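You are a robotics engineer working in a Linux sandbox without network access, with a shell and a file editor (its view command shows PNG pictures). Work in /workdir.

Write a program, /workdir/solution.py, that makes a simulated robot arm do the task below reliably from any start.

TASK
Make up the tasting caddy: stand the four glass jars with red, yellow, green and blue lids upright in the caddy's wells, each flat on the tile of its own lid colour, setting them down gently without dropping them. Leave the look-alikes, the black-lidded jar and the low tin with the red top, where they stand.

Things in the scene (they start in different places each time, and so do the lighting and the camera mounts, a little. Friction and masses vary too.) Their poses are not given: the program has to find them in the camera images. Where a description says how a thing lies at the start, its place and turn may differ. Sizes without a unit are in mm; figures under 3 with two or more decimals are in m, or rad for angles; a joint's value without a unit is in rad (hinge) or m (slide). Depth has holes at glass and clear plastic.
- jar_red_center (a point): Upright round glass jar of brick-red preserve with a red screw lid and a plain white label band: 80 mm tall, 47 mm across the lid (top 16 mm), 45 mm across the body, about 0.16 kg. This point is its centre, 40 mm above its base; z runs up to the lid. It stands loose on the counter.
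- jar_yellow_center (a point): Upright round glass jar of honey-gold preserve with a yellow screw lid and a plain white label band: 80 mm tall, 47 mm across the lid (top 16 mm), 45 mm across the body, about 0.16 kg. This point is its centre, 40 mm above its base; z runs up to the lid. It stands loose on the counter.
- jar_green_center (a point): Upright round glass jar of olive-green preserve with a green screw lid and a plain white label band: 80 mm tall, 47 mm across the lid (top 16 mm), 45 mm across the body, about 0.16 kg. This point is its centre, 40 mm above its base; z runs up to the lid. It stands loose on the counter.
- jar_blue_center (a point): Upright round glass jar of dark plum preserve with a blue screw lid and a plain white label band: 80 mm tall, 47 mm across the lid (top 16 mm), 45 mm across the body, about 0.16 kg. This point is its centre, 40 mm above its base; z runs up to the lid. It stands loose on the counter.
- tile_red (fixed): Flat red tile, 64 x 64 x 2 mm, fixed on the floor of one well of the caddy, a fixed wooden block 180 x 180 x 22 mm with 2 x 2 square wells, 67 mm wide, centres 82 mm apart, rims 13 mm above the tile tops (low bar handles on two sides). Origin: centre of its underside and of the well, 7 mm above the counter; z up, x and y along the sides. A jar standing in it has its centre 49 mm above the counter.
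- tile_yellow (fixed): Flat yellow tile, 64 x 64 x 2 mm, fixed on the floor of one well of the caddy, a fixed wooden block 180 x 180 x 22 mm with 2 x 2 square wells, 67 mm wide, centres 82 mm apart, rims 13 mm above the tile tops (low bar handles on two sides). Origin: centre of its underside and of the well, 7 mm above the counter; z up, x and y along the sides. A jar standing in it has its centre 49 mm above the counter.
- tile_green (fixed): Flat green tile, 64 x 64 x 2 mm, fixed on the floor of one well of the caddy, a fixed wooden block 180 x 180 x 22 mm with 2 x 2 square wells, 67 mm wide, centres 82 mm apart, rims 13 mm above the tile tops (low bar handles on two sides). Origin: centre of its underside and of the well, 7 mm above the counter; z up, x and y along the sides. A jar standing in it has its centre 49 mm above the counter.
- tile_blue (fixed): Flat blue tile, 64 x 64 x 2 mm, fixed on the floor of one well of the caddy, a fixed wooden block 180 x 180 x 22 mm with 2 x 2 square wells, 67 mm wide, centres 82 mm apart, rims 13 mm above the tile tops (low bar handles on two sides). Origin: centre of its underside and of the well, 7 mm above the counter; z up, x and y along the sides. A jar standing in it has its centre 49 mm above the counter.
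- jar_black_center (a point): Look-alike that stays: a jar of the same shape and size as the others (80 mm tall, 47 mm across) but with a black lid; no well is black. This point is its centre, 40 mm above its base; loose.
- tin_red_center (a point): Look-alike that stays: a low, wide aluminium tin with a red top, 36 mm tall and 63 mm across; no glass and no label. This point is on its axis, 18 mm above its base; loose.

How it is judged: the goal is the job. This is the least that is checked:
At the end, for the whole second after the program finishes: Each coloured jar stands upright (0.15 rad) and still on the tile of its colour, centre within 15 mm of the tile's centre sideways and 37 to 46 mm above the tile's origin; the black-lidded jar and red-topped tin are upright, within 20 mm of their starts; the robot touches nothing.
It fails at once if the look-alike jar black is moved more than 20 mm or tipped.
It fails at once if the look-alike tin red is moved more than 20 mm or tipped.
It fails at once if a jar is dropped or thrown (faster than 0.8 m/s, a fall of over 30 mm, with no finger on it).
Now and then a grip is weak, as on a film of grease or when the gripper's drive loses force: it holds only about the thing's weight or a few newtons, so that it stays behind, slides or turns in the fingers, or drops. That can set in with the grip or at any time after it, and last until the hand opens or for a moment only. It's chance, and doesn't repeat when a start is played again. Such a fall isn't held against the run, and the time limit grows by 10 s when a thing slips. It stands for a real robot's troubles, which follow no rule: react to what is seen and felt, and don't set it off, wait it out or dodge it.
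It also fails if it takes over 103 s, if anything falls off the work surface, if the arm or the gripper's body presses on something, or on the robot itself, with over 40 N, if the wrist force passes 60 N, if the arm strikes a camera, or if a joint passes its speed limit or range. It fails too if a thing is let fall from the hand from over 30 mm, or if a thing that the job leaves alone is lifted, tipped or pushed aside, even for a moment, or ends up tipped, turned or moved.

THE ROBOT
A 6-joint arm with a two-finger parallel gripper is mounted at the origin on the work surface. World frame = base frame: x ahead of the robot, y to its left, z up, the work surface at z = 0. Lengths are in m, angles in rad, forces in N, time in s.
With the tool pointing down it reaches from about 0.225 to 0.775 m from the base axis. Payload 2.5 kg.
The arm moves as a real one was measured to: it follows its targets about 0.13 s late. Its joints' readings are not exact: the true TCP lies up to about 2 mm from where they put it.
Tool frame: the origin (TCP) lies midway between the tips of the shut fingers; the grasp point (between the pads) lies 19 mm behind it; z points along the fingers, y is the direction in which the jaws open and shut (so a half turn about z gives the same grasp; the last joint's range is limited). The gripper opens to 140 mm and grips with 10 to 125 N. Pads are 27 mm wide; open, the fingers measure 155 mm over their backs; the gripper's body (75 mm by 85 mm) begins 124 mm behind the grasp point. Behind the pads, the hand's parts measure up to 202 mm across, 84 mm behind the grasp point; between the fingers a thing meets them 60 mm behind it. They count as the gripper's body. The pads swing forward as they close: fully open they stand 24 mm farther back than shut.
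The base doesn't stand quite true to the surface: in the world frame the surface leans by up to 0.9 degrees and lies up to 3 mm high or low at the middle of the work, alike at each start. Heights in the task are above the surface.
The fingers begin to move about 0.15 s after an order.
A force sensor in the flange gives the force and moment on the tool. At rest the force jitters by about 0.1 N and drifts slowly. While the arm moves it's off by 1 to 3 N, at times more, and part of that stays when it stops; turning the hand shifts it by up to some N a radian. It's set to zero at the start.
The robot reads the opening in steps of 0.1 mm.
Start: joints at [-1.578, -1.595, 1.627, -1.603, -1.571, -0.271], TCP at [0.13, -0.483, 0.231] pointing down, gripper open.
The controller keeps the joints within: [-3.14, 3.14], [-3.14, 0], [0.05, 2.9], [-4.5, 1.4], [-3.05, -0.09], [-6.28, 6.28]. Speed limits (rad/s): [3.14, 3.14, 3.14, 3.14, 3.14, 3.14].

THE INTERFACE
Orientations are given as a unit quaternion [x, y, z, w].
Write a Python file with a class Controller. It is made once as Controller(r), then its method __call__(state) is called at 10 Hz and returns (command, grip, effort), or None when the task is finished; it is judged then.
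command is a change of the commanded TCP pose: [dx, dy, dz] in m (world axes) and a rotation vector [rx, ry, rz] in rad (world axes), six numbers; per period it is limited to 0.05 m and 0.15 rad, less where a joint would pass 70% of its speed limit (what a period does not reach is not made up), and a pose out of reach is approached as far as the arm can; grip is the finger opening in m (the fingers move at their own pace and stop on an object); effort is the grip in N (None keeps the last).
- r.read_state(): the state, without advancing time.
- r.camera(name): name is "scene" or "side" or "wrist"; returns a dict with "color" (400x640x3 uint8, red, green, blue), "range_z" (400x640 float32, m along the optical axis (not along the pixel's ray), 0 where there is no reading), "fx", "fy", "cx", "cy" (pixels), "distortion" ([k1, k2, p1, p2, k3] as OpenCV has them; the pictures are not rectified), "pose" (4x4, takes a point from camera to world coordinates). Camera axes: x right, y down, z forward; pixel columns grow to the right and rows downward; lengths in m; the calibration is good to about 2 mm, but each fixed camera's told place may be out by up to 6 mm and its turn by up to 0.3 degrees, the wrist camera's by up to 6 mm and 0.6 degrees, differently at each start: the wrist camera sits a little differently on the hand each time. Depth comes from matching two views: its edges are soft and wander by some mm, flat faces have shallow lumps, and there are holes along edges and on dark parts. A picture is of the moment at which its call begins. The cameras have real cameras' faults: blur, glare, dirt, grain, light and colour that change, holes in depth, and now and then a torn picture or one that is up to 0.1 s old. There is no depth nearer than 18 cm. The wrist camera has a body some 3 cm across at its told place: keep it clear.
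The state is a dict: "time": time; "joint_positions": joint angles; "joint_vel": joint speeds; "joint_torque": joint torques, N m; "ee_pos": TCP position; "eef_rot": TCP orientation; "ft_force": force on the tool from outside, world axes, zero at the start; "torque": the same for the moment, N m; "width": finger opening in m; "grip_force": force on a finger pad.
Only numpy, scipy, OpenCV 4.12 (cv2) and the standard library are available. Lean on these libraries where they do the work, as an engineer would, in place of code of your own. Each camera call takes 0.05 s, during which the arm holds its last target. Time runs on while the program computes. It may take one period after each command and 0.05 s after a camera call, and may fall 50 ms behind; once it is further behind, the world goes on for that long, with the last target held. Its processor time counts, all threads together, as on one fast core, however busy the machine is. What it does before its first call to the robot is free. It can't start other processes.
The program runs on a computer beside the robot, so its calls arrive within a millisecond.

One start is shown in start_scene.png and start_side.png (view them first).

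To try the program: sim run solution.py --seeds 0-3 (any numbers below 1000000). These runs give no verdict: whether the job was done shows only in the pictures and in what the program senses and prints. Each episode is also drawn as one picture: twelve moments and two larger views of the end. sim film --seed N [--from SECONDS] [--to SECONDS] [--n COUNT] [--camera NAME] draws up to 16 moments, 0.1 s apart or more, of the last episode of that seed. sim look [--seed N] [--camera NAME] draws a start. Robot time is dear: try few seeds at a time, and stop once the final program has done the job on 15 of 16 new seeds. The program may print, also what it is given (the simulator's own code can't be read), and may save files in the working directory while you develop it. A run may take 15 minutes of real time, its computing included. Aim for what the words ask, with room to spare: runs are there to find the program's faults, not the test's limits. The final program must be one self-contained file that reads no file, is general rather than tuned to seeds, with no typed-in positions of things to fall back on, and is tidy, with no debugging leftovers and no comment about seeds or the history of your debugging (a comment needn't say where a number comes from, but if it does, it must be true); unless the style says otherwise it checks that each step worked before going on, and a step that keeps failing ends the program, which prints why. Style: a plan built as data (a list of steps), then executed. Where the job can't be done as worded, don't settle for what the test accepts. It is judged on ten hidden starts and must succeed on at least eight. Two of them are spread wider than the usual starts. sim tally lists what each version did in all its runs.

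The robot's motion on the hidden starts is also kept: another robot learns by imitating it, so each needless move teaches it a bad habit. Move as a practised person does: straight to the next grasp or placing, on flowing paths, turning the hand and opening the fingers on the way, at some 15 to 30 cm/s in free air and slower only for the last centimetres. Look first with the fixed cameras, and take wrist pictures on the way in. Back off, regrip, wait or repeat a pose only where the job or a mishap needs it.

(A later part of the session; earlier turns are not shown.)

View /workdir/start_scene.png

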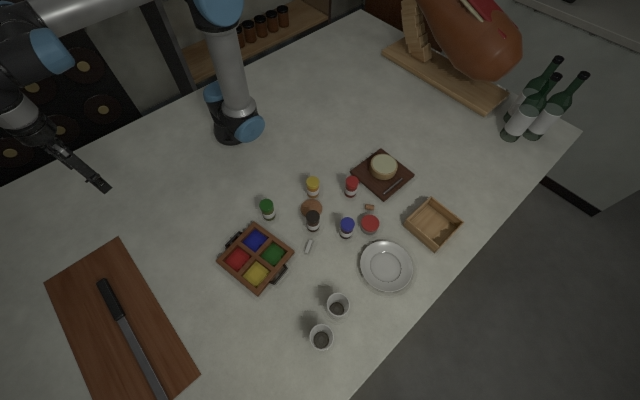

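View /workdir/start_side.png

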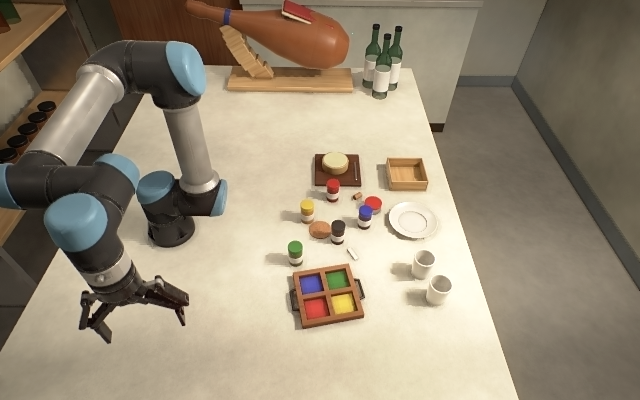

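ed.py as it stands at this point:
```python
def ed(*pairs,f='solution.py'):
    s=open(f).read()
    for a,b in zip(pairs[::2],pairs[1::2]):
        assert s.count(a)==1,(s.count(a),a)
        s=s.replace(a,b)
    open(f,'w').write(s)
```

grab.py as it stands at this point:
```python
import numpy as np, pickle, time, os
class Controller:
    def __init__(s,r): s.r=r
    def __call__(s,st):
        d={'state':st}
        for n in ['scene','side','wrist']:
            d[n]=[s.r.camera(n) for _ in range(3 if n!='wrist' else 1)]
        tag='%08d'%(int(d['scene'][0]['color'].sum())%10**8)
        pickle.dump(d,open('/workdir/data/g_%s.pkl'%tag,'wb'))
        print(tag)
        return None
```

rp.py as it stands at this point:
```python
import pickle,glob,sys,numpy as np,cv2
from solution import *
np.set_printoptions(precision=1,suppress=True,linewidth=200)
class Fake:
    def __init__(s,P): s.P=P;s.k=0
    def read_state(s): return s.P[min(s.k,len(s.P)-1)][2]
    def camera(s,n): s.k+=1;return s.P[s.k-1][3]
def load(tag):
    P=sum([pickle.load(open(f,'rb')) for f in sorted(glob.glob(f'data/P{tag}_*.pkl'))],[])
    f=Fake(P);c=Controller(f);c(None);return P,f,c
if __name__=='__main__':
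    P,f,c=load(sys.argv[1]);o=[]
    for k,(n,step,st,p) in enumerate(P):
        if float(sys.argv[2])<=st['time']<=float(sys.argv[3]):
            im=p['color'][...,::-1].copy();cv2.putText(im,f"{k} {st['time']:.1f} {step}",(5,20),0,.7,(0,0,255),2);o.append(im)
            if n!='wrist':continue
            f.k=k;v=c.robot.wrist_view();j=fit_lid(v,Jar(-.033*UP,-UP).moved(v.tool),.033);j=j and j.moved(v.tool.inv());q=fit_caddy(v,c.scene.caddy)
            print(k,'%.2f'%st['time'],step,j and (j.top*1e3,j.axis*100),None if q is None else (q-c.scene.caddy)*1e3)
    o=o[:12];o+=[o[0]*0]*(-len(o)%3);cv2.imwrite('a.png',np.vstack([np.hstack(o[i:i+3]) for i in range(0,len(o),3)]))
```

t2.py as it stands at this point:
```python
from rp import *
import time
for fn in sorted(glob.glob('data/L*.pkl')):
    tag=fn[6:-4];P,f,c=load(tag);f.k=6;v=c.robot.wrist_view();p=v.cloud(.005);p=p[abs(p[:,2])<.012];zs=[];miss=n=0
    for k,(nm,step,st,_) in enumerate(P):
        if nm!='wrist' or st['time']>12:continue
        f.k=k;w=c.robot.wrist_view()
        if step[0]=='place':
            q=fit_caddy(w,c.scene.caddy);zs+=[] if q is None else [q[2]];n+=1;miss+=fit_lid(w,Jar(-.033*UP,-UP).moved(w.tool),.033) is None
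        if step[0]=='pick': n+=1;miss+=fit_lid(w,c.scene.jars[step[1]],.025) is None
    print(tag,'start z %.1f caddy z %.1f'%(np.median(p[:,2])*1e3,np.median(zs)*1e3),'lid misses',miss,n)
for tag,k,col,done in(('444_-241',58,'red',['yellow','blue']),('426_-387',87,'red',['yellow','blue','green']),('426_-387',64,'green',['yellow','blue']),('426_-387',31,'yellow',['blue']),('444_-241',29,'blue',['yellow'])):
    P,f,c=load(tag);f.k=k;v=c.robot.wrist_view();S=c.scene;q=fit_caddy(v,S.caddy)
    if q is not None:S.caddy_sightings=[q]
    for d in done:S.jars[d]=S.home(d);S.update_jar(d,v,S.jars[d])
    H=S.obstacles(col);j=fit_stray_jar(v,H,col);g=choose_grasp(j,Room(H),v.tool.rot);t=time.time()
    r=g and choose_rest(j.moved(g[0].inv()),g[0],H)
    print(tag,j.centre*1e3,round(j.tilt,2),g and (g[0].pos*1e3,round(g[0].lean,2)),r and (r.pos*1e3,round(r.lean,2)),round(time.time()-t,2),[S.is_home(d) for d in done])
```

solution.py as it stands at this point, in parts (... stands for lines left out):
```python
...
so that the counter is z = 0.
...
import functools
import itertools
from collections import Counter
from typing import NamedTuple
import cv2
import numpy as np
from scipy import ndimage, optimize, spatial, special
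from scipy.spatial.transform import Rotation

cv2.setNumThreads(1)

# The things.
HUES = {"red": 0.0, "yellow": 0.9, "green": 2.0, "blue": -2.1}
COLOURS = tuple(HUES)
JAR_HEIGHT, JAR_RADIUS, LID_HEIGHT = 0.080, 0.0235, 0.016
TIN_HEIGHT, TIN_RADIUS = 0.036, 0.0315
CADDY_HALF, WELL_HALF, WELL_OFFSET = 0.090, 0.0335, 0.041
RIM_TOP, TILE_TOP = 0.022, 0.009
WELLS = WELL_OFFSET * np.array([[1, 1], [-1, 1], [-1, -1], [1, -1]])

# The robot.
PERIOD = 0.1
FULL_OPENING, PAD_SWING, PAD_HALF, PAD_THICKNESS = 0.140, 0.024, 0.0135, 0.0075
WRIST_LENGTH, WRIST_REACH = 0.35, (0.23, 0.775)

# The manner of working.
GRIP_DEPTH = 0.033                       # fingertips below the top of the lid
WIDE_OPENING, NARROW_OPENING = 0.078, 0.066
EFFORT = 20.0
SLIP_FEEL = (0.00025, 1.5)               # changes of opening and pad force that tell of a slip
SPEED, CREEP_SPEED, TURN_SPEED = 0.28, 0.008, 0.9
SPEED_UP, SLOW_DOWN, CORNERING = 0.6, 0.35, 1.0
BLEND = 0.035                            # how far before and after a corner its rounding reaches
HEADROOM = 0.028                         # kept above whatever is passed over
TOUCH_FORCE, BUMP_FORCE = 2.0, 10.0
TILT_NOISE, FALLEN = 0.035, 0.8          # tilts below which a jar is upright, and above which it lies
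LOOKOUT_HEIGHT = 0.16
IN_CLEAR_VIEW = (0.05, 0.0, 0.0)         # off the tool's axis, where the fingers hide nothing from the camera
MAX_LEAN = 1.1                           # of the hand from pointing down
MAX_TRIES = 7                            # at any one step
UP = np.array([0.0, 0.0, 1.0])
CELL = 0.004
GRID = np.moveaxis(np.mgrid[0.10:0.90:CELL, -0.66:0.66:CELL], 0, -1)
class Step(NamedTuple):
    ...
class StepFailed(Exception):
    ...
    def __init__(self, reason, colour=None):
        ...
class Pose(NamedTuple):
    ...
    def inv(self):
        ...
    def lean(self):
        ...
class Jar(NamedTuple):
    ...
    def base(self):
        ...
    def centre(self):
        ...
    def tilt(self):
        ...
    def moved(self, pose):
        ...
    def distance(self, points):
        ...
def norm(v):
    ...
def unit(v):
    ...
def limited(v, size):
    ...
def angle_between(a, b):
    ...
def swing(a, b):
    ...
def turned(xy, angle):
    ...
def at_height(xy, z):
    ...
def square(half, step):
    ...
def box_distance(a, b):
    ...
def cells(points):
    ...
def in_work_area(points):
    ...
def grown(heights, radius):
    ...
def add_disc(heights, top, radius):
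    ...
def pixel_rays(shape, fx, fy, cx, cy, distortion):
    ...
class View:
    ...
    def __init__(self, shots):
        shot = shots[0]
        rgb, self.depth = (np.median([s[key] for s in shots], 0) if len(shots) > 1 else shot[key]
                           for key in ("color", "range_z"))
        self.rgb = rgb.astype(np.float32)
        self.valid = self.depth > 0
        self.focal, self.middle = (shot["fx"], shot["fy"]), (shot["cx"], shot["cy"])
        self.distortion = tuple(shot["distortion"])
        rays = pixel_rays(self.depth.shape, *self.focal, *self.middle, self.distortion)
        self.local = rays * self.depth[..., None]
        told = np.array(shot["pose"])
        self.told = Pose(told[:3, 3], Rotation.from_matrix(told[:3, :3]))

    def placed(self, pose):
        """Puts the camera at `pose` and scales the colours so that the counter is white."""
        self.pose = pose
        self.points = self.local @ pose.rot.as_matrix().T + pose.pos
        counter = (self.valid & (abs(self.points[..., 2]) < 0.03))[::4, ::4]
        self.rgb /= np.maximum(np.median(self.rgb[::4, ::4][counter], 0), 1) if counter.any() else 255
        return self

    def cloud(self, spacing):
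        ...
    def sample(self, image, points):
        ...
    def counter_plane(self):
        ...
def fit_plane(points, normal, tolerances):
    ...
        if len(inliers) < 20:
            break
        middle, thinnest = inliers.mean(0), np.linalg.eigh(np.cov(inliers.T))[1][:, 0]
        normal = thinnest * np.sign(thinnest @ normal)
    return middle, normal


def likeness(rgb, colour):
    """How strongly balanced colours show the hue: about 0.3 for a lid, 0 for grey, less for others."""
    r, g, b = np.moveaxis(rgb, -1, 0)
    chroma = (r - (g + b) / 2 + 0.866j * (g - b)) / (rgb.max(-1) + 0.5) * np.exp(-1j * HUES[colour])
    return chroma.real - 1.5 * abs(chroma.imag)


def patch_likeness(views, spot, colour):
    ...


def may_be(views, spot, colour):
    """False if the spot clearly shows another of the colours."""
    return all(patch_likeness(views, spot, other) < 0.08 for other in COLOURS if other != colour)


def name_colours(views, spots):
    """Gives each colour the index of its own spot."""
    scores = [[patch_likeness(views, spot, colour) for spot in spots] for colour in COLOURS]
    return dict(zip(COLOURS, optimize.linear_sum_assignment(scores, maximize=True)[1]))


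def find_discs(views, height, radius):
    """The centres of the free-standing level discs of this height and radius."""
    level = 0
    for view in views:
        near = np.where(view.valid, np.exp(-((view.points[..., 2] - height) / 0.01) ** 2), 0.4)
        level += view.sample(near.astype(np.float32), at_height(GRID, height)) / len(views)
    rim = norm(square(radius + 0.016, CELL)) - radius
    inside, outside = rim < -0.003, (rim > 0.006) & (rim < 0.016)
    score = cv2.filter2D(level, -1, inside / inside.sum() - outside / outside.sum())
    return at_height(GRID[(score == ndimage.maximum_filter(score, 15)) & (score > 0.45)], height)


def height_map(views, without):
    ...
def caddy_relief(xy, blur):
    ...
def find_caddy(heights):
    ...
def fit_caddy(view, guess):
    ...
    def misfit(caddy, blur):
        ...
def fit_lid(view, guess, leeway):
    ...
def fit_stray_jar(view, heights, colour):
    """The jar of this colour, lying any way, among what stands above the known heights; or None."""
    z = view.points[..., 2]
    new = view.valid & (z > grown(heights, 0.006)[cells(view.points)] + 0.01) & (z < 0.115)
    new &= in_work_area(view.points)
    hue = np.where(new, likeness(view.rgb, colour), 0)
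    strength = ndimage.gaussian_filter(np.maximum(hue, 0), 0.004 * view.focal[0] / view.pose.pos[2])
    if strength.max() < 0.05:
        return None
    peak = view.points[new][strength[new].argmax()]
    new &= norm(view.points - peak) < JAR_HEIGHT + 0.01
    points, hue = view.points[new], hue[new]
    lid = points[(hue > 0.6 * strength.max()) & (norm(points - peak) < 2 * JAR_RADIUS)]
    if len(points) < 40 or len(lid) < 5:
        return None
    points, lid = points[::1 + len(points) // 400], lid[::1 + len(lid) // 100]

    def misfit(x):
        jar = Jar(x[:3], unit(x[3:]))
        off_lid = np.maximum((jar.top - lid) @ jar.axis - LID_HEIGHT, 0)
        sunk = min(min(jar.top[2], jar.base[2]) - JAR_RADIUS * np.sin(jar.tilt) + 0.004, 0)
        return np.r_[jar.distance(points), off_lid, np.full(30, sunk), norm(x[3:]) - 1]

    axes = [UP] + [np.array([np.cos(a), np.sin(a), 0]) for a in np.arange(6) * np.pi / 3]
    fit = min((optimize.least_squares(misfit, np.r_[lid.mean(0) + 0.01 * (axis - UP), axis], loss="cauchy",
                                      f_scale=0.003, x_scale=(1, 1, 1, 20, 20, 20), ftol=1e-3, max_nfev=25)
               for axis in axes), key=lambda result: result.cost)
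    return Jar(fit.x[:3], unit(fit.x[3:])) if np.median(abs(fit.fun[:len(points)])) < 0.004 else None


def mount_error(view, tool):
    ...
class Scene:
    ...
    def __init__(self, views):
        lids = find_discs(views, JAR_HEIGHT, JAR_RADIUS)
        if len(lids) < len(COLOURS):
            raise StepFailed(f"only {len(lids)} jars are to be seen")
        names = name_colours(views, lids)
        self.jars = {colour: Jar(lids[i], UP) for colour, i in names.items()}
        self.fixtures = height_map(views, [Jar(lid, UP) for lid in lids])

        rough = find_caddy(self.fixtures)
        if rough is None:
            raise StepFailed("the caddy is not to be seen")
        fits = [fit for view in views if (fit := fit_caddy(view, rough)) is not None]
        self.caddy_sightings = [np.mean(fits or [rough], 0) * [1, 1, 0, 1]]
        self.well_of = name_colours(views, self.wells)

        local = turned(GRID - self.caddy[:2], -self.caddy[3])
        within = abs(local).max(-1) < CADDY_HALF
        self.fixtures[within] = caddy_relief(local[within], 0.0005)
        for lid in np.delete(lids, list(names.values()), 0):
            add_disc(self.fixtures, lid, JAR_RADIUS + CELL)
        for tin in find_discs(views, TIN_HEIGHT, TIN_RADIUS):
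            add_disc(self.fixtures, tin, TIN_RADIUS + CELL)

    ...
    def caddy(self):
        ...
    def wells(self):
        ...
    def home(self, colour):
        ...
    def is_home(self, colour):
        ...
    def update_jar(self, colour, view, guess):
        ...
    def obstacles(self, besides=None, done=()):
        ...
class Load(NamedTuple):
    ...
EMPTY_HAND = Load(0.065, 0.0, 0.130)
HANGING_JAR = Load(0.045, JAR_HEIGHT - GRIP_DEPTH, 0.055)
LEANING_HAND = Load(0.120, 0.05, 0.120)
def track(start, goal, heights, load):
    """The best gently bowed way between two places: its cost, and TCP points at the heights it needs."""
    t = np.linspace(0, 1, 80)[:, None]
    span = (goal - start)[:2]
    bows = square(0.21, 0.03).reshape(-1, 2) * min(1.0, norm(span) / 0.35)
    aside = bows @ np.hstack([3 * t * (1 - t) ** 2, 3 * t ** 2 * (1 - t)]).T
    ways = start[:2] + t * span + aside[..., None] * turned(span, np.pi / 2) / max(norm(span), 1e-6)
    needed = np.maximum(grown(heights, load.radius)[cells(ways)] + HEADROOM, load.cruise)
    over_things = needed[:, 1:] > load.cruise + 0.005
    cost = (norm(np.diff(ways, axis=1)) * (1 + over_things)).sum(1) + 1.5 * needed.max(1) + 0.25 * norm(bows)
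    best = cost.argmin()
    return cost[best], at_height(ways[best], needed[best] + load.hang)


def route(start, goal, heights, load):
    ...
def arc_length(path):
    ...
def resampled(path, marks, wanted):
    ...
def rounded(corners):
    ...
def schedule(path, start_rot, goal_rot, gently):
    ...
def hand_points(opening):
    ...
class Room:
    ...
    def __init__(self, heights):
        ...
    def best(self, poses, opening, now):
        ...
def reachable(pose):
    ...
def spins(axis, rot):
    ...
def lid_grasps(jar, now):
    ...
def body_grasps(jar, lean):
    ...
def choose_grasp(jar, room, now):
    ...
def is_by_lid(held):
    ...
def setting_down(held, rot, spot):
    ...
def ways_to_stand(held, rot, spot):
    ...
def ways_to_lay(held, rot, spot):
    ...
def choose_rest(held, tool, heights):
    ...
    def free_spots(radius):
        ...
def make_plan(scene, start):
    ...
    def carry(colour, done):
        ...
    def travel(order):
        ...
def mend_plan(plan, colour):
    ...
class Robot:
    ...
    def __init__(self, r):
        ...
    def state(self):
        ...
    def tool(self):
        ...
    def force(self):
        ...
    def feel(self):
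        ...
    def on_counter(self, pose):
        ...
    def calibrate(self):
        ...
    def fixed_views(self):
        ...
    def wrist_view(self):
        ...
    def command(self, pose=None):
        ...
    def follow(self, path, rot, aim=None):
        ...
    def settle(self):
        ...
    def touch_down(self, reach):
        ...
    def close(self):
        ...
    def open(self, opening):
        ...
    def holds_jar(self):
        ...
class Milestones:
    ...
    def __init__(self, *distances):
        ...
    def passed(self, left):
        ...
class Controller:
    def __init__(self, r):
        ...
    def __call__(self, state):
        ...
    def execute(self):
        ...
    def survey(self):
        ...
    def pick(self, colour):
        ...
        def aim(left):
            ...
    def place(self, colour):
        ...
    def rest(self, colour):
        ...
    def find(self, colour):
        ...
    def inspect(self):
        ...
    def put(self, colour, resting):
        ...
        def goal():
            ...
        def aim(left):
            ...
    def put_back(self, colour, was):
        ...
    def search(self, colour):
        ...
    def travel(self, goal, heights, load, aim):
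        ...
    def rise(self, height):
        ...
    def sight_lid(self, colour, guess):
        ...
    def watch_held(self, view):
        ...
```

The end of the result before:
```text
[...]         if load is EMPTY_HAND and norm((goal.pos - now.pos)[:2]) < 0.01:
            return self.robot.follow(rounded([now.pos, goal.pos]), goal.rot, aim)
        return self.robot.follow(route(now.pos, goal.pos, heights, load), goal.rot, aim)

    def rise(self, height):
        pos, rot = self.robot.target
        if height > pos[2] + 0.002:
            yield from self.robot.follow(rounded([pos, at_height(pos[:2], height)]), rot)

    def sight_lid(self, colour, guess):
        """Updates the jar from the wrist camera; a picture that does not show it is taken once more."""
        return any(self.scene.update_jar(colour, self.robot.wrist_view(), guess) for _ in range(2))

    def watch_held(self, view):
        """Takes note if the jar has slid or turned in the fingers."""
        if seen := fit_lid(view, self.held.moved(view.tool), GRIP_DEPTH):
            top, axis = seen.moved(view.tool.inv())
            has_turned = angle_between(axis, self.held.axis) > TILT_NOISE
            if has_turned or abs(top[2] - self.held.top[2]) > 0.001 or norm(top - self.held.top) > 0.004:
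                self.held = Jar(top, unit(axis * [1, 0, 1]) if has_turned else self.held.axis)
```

```bash
cd /workdir; python3 - <<'E'
from ed import ed
ed("WRIST_LENGTH, WRIST_REACH = 0.35, (0.23, 0.775)","WRIST_LENGTH, WRIST_REACH = 0.35, (0.23, 0.80)      # the wrist: behind the TCP, and from the base axis",
"    best = cost.argmin()","    cost += abs(norm(ways) - np.clip(norm(ways), WRIST_REACH[0] + 0.03, WRIST_REACH[1] - 0.02)).sum(1)\n    best = cost.argmin()",
"** 2), 0.4)","** 2), 0.5)","(score > 0.45)], height)","(score > 0.42)], height)",
"""    scores = [[patch_likeness(views, spot, colour) for spot in spots] for colour in COLOURS]
    return dict(zip(COLOURS, optimize.linear_sum_assignment(scores, maximize=True)[1]))
""","""    scores = np.array([[patch_likeness(views, spot, colour) for spot in spots] for colour in COLOURS])
    colours, chosen = optimize.linear_sum_assignment(scores, maximize=True)
    if (scores[colours, chosen] < 0.01).sum() > unclear:
        raise StepFailed("the colours cannot be told apart")
    return dict(zip(COLOURS, chosen))
""",
'''def name_colours(views, spots):
    """Gives each colour the index of its own spot."""''','''def name_colours(views, spots, unclear=0):
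    """Gives each colour the index of its own spot; `unclear` of them may be named by elimination."""''',
"name_colours(views, self.wells)","name_colours(views, self.wells, unclear=1)")
E
rm -f data/g_*; sim run grab.py --seeds 20-35 | tail -1
cat > t3.py <<'E'
from rp import *
for fn in sorted(glob.glob('data/g_*.pkl')+glob.glob('data/s?.pkl')+glob.glob('data/L*.pkl')):
    if '/L' in fn: P=load(fn[6:-4])[0][:7]
    else:
        d=pickle.load(open(fn,'rb'));P=[(n,None,d['state'],p) for n in('scene','side','wrist') for p in d[n]]
    R=Robot(Fake(P));vs=R.calibrate();lids=find_discs(vs,.08,.0235);S=Scene(vs)
    def marg(sp):
        M=np.array([[patch_likeness(vs,s,c) for s in sp] for c in COLOURS]);t=sorted((M[range(4),p].sum(),M[range(4),p].min()) for p in map(list,itertools.permutations(range(len(sp)),4)));return '%.2f/%.2f'%(t[-1][0]-t[-2][0],t[-1][1])
    rooms=[];rot=R.target.rot;top=[]
    for s in make_plan(S,R.target.pos)[:-1:2]:
        c=s.colour;H=S.obstacles(c);rm=Room(H);g,o=choose_grasp(S.jars[c],rm,rot);p=rm.best(ways_to_stand(S.jars[c].moved(g.inv()),g.rot,S.home(c).base),NARROW_OPENING,g.rot)
        rooms+=[int(1e3*rm.obstacles.query(q.pos+q.rot.apply(hand_points(w)))[0].min()) for q,w in((g,o),(p,NARROW_OPENING))];top+=[int(np.degrees((a*b.inv()).magnitude())) for a,b in((g.rot,rot),(p.rot,g.rot))];rot=p.rot;S.jars[c]=S.home(c)
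    print(fn[5:-4].ljust(11),len(lids),len(find_discs(vs,TIN_HEIGHT,TIN_RADIUS)),marg(lids),marg(S.wells),R.mount*1e3,'room',min(rooms[::2]),min(rooms[1::2]),'turn',top)
p=R.target;print(len(schedule(rounded([p.pos,p.pos]),p.rot,p.rot,False)),len(schedule(route(g.pos,g.pos,H,HANGING_JAR),p.rot,p.rot,True)))
E
OPENBLAS_NUM_THREADS=1 python3 t3.py
```

```text
16 run
L387_-372   5 1 0.27/0.15 1.11/0.23 [1.2 0.9 3.6] room 38 23 turn [0, 0, 0, 29, 0, 0, 0, 0]
L389_-369   5 1 0.31/0.19 1.16/0.22 [ 0.3 -0.3  5.1] room 26 19 turn [0, 0, 0, 0, 20, 0, 0, 0]
L426_-387   5 1 0.21/0.16 1.04/0.20 [ 0.3 -3.6  3.6] room 24 20 turn [0, 0, 20, 0, 0, 0, 0, 0]
L444_-241   5 1 0.18/0.17 1.15/0.21 [-1.2  0.6  4.5] room 31 23 turn [0, 0, 0, 19, 0, 0, 0, 0]
L451_326    5 1 0.19/0.11 0.75/0.05 [ 3.6  3.6 -1.5] room 26 24 turn [20, 0, 0, 0, 0, 0, 0, 0]
L493_402    5 1 0.21/0.20 1.01/0.19 [1.8 1.8 2.1] room 23 23 turn [10, 0, 40, 0, 0, 0, 0, 0]
L523_385    5 1 0.32/0.19 0.95/0.14 [-0.9 -0.6 -3.3] room 45 25 turn [0, 0, 0, 0, 0, 20, 0, 0]
L526_407    5 1 0.15/0.07 0.68/0.08 [ 4.5 -1.2 -0.3] room 37 23 turn [0, 0, 0, 0, 0, 19, 0, 0]
L533_381    5 1 0.28/0.17 0.93/0.12 [ 0.9 -2.1  5.7] room 23 23 turn [40, 0, 0, 20, 0, 0, 0, 0]
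L544_304    5 1 0.23/0.19 0.87/0.12 [ 4.8 -2.4 -1.5] room 33 23 turn [0, 0, 0, 0, 0, 9, 0, 0]
L547_293    5 1 0.19/0.16 0.60/0.13 [-4.2 -1.5 -1.2] room 34 21 turn [0, 0, 0, 0, 0, 29, 0, 0]
L550_-314   5 1 0.24/0.18 1.04/0.17 [ 0.  -2.7  2.4] room 24 24 turn [0, 0, 0, 0, 0, 40, 0, 0]
g_33134315  5 1 0.35/0.25 1.00/0.19 [ 0.  -0.3  3.6] room 30 19 turn [20, 0, 0, 0, 0, 0, 0, 0]
g_36511177  5 1 0.17/0.09 0.77/0.06 [-1.8 -0.9  2.7] room 40 23 turn [0, 0, 0, 0, 0, 9, 0, 10]
g_37178349  5 1 0.19/0.17 1.19/0.25 [2.7 3.6 1.8] room 37 23 turn [0, 0, 0, 0, 0, 29, 0, 0]
g_42466310  5 1 0.25/0.15 1.18/0.25 [3.9 1.8 1.2] room 24 21 turn [0, 0, 0, 10, 0, 0, 0, 0]
g_46621642  5 1 0.30/0.24 1.18/0.25 [ 2.1 -0.9  6.3] room 37 25 turn [0, 0, 0, 0, 0, 20, 0, 0]
g_48502416  5 1 0.27/0.20 0.96/0.19 [5.1 1.5 2.1] room 25 24 turn [0, 0, 29, 0, 0, 19, 0, 10]
g_53942378  5 1 0.15/0.01 0.91/0.12 [-5.4  0.   0.9] room 42 23 turn [0, 0, 0, 20, 0, 0, 0, 0]
g_53980716  5 1 0.15/0.13 0.96/0.19 [-4.2  4.8 -0.3] room 43 21 turn [0, 0, 0, 9, 0, 0, 0, 0]
g_68084898  5 1 0.29/0.17 1.14/0.22 [-3.   2.1 -1.2] room 39 23 turn [0, 0, 0, 0, 0, 20, 0, 0]
g_72224869  5 1 0.17/0.13 0.98/0.20 [-0.3  1.2  4.5] room 30 21 turn [0, 0, 0, 30, 50, 0, 0, 0]
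g_72343816  5 1 0.27/0.22 1.09/0.21 [ 3.   0.  -1.5] room 39 22 turn [0, 0, 0, 0, 0, 29, 0, 0]
g_72596841  5 1 0.27/0.16 1.12/0.21 [ 2.1 -1.5 -1.2] room 24 22 turn [0, 0, 0, 40, 0, 9, 0, 0]
g_76912080  5 1 0.28/0.21 1.03/0.20 [-0.3 -4.2 -0.9] room 34 22 turn [0, 0, 0, 0, 0, 19, 0, 10]
g_77757450  5 1 0.26/0.23 0.84/0.16 [-2.7 -4.8  1.5] room 27 20 turn [0, 0, 0, 0, 0, 0, 0, 29]
g_80088343  5 1 0.17/0.11 0.75/0.10 [ 3.9 -0.9  3.6] room 28 22 turn [0, 0, 0, 0, 0, 20, 50, 0]
g_84271707  5 1 0.20/0.19 0.91/0.15 [ 3.9 -1.2 -3.3] room 26 23 turn [0, 0, 39, 0, 0, 10, 0, 9]
s0          5 1 0.23/0.21 0.73/0.13 [ 3.9 -1.8  3. ] room 26 24 turn [0, 0, 0, 20, 0, 0, 0, 0]
s1          5 1 0.23/0.21 1.01/0.19 [3.  3.6 1.8] room 27 20 turn [0, 0, 10, 0, 0, 0, 0, 39]
s2          5 1 0.15/0.07 0.68/0.08 [ 4.5 -1.2 -0.3] room 35 23 turn [0, 0, 0, 0, 0, 19, 0, 0]
s3          5 1 0.31/0.19 1.16/0.22 [ 0.3 -0.3  5.1] room 26 19 turn [0, 0, 0, 0, 0, 29, 50, 0]
s4          5 1 0.32/0.19 0.95/0.14 [-0.9 -0.6 -3.3] room 45 25 turn [0, 0, 0, 0, 0, 19, 0, 0]
s5          5 1 0.19/0.16 0.60/0.12 [-4.2 -1.5 -0.9] room 34 21 turn [0, 0, 0, 0, 0, 29, 0, 0]
s6          5 1 0.27/0.16 0.94/0.13 [ 0.9 -2.1  5.7] room 23 23 turn [40, 0, 0, 19, 0, 0, 0, 0]
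s7          5 1 0.27/0.15 1.11/0.23 [1.2 0.9 3.6] room 38 23 turn [0, 0, 0, 29, 0, 0, 0, 0]
1 13
```

```bash
cd /workdir; cat > t4.py <<'E'
from rp import *
np.set_printoptions(precision=2)
d=pickle.load(open('data/g_53942378.pkl','rb'));P=[(n,None,d['state'],p) for n in('scene','side','wrist') for p in d[n]]
vs=Robot(Fake(P)).calibrate()
for l in find_discs(vs,.08,.0235): print(l,[(v.sample(v.rgb,l[None])[0],np.array([patch_likeness([v],l,c) for c in COLOURS])) for v in vs])
cv2.imwrite('a.png',np.hstack([cv2.resize(d[n][0]['color'][120:340,190:450,::-1],None,fx=3,fy=3) for n in('scene','side')]))
E
python3 t4.py
```

View /workdir/a.png

```text
[ 0.46 -0.22  0.08] [(array([1.06, 0.94, 0.55], dtype=float32), array([-0.13,  0.27, -0.3 , -0.39])), (array([1.  , 0.9 , 0.59], dtype=float32), array([-0.1 ,  0.21, -0.25, -0.32]))]
[ 0.46 -0.13  0.08] [(array([0.57, 0.6 , 1.16], dtype=float32), array([-0.63, -0.4 , -0.63,  0.33])), (array([0.5 , 0.55, 1.02], dtype=float32), array([-0.58, -0.34, -0.58,  0.27]))]
[0.47 0.07 0.08] [(array([1.3 , 1.28, 1.37], dtype=float32), array([-0.07, -0.06, -0.07,  0.02])), (array([0.61, 0.67, 0.79], dtype=float32), array([-0.22, -0.15, -0.21,  0.06]))]
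[0.55 0.15 0.08] [(array([0.72, 0.95, 0.78], dtype=float32), array([-0.24, -0.19,  0.06, -0.23])), (array([0.67, 0.93, 0.82], dtype=float32), array([-0.23, -0.26, -0.04, -0.21]))]
[ 0.68 -0.05  0.08] [(array([1.15, 0.54, 0.58], dtype=float32), array([ 0.33, -0.23, -0.65, -0.65])), (array([0.97, 0.42, 0.47], dtype=float32), array([ 0.3 , -0.23, -0.62, -0.61]))]
```

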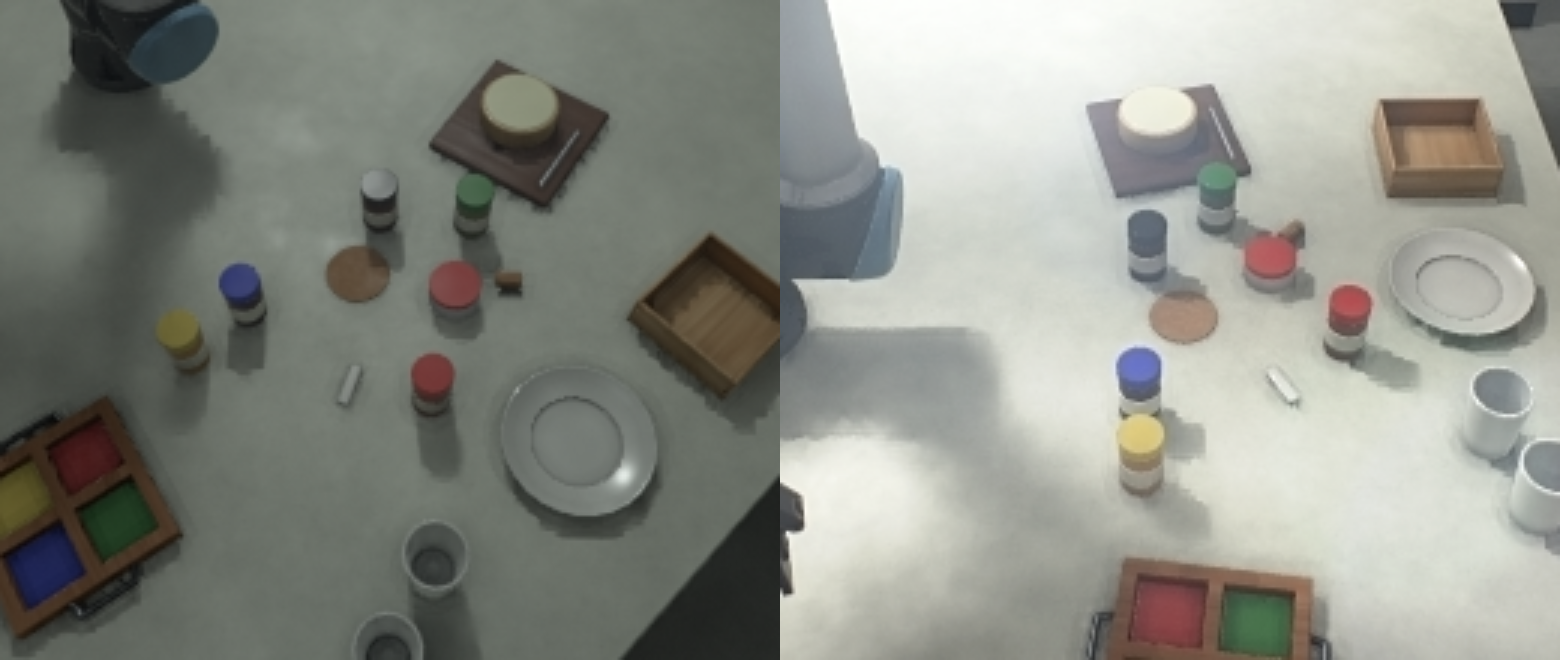

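```bash
cd /workdir; python3 - <<'E'
from ed import ed
ed('"green": 2.0','"green": 2.1',"def likeness(rgb, colour):","def likeness(rgb, colour, strictness=0.8):","- 1.5 * abs(chroma.imag)","- strictness * abs(chroma.imag)",
"likeness(view.rgb, colour), 0)","likeness(view.rgb, colour, strictness=1.5), 0)",
"""    def placed(self, pose):""","""        self.pose = self.points = self.tool = None

    def placed(self, pose):""","told[:3, :3]))\n\n        self.pose","told[:3, :3]))\n        self.pose",
"about 0.3 for a lid, 0 for grey, less for others.","about 0.3 for its lid, 0 or less for others.")
E
OPENBLAS_NUM_THREADS=1 python3 t3.py | awk '{print $4,$5}' | tr '\n' ';'; rm -f data/g_*; sim run solution.py --seeds 100-107
```

```text
0.26/0.19 0.77/0.24;0.27/0.20 0.77/0.25;0.19/0.15 0.72/0.20;0.21/0.20 0.77/0.25;0.20/0.15 0.57/0.11;0.25/0.23 0.70/0.20;0.30/0.22 0.68/0.18;0.16/0.10 0.48/0.10;0.25/0.19 0.66/0.17;0.22/0.20 0.63/0.15;0.19/0.16 0.43/0.13;0.25/0.22 0.72/0.22;0.33/0.26 0.65/0.19;0.19/0.14 0.56/0.11;0.24/0.24 0.81/0.27;0.24/0.16 0.78/0.23;0.30/0.26 0.82/0.26;0.25/0.21 0.69/0.22;0.17/0.08 0.59/0.17;0.17/0.16 0.69/0.20;0.29/0.21 0.80/0.24;0.17/0.14 0.65/0.21;0.26/0.24 0.73/0.23;0.26/0.20 0.76/0.23;0.28/0.22 0.73/0.21;0.27/0.25 0.57/0.17;0.18/0.14 0.51/0.13;0.22/0.21 0.63/0.17;0.26/0.24 0.52/0.13;0.23/0.21 0.69/0.20;0.16/0.10 0.48/0.10;0.27/0.20 0.77/0.25;0.30/0.22 0.68/0.18;0.19/0.16 0.43/0.13;0.24/0.18 0.67/0.17;0.26/0.19 0.77/0.24; ;seed 100: ran (29.17 s, 0.47 s of it while the program computed)
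  peaks (forces smoothed over 0.04 s; joint_speed as a share of its limit): {'wrist_N': 9.99, 'joint_speed': 0.23}
  printed:
    All four jars stand on their tiles.
seed 101: ran (32.14 s, 0.34 s of it while the program computed)
  peaks (forces smoothed over 0.04 s; joint_speed as a share of its limit): {'wrist_N': 9.82, 'joint_speed': 0.24}
  printed:
    All four jars stand on their tiles.
seed 102: ran (31.32 s, 0.32 s of it while the program computed)
  peaks (forces smoothed over 0.04 s; joint_speed as a share of its limit): {'wrist_N': 12.22, 'joint_speed': 0.25}
  printed:
    All four jars stand on their tiles.
seed 103: ran (28.26 s, 0.36 s of it while the program computed)
  peaks (forces smoothed over 0.04 s; joint_speed as a share of its limit): {'wrist_N': 9.73, 'joint_speed': 0.25}
  printed:
    All four jars stand on their tiles.
seed 104: ran (29.66 s, 0.36 s of it while the program computed)
  peaks (forces smoothed over 0.04 s; joint_speed as a share of its limit): {'wrist_N': 14.44, 'joint_speed': 0.21}
  printed:
    All four jars stand on their tiles.
seed 105: ran (32.27 s, 0.27 s of it while the program computed)
  peaks (forces smoothed over 0.04 s; joint_speed as a share of its limit): {'wrist_N': 13.23, 'joint_speed': 0.19}
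  printed:
    12.0 s: place failed: the green jar slid in the fingers as it was lifted
    All four jars stand on their tiles.
seed 106: ran (30.22 s, 0.32 s of it while the program computed)
  peaks (forces smoothed over 0.04 s; joint_speed as a share of its limit): {'wrist_N': 9.35, 'joint_speed': 0.29}
  printed:
    All four jars stand on their tiles.
seed 107: ran (31.28 s, 0.38 s of it while the program computed)
  peaks (forces smoothed over 0.04 s; joint_speed as a share of its limit): {'wrist_N': 12.43, 'joint_speed': 0.21}
  printed:
    5.0 s: place failed: the blue jar slid in the fingers as it was lifted
    All four jars stand on their tiles.
seed 100 drawn, picture: /workdir/pics/film_54_100.png
seed 101 drawn, picture: /workdir/pics/film_54_101.png
seed 102 drawn, picture: /workdir/pics/film_54_102.png
seed 103 drawn, picture: /workdir/pics/film_54_103.png
seed 104 drawn, picture: /workdir/pics/film_54_104.png
seed 105 drawn, picture: /workdir/pics/film_54_105.png
seed 106 drawn, picture: /workdir/pics/film_54_106.png
seed 107 drawn, picture: /workdir/pics/film_54_107.png
8 run
```

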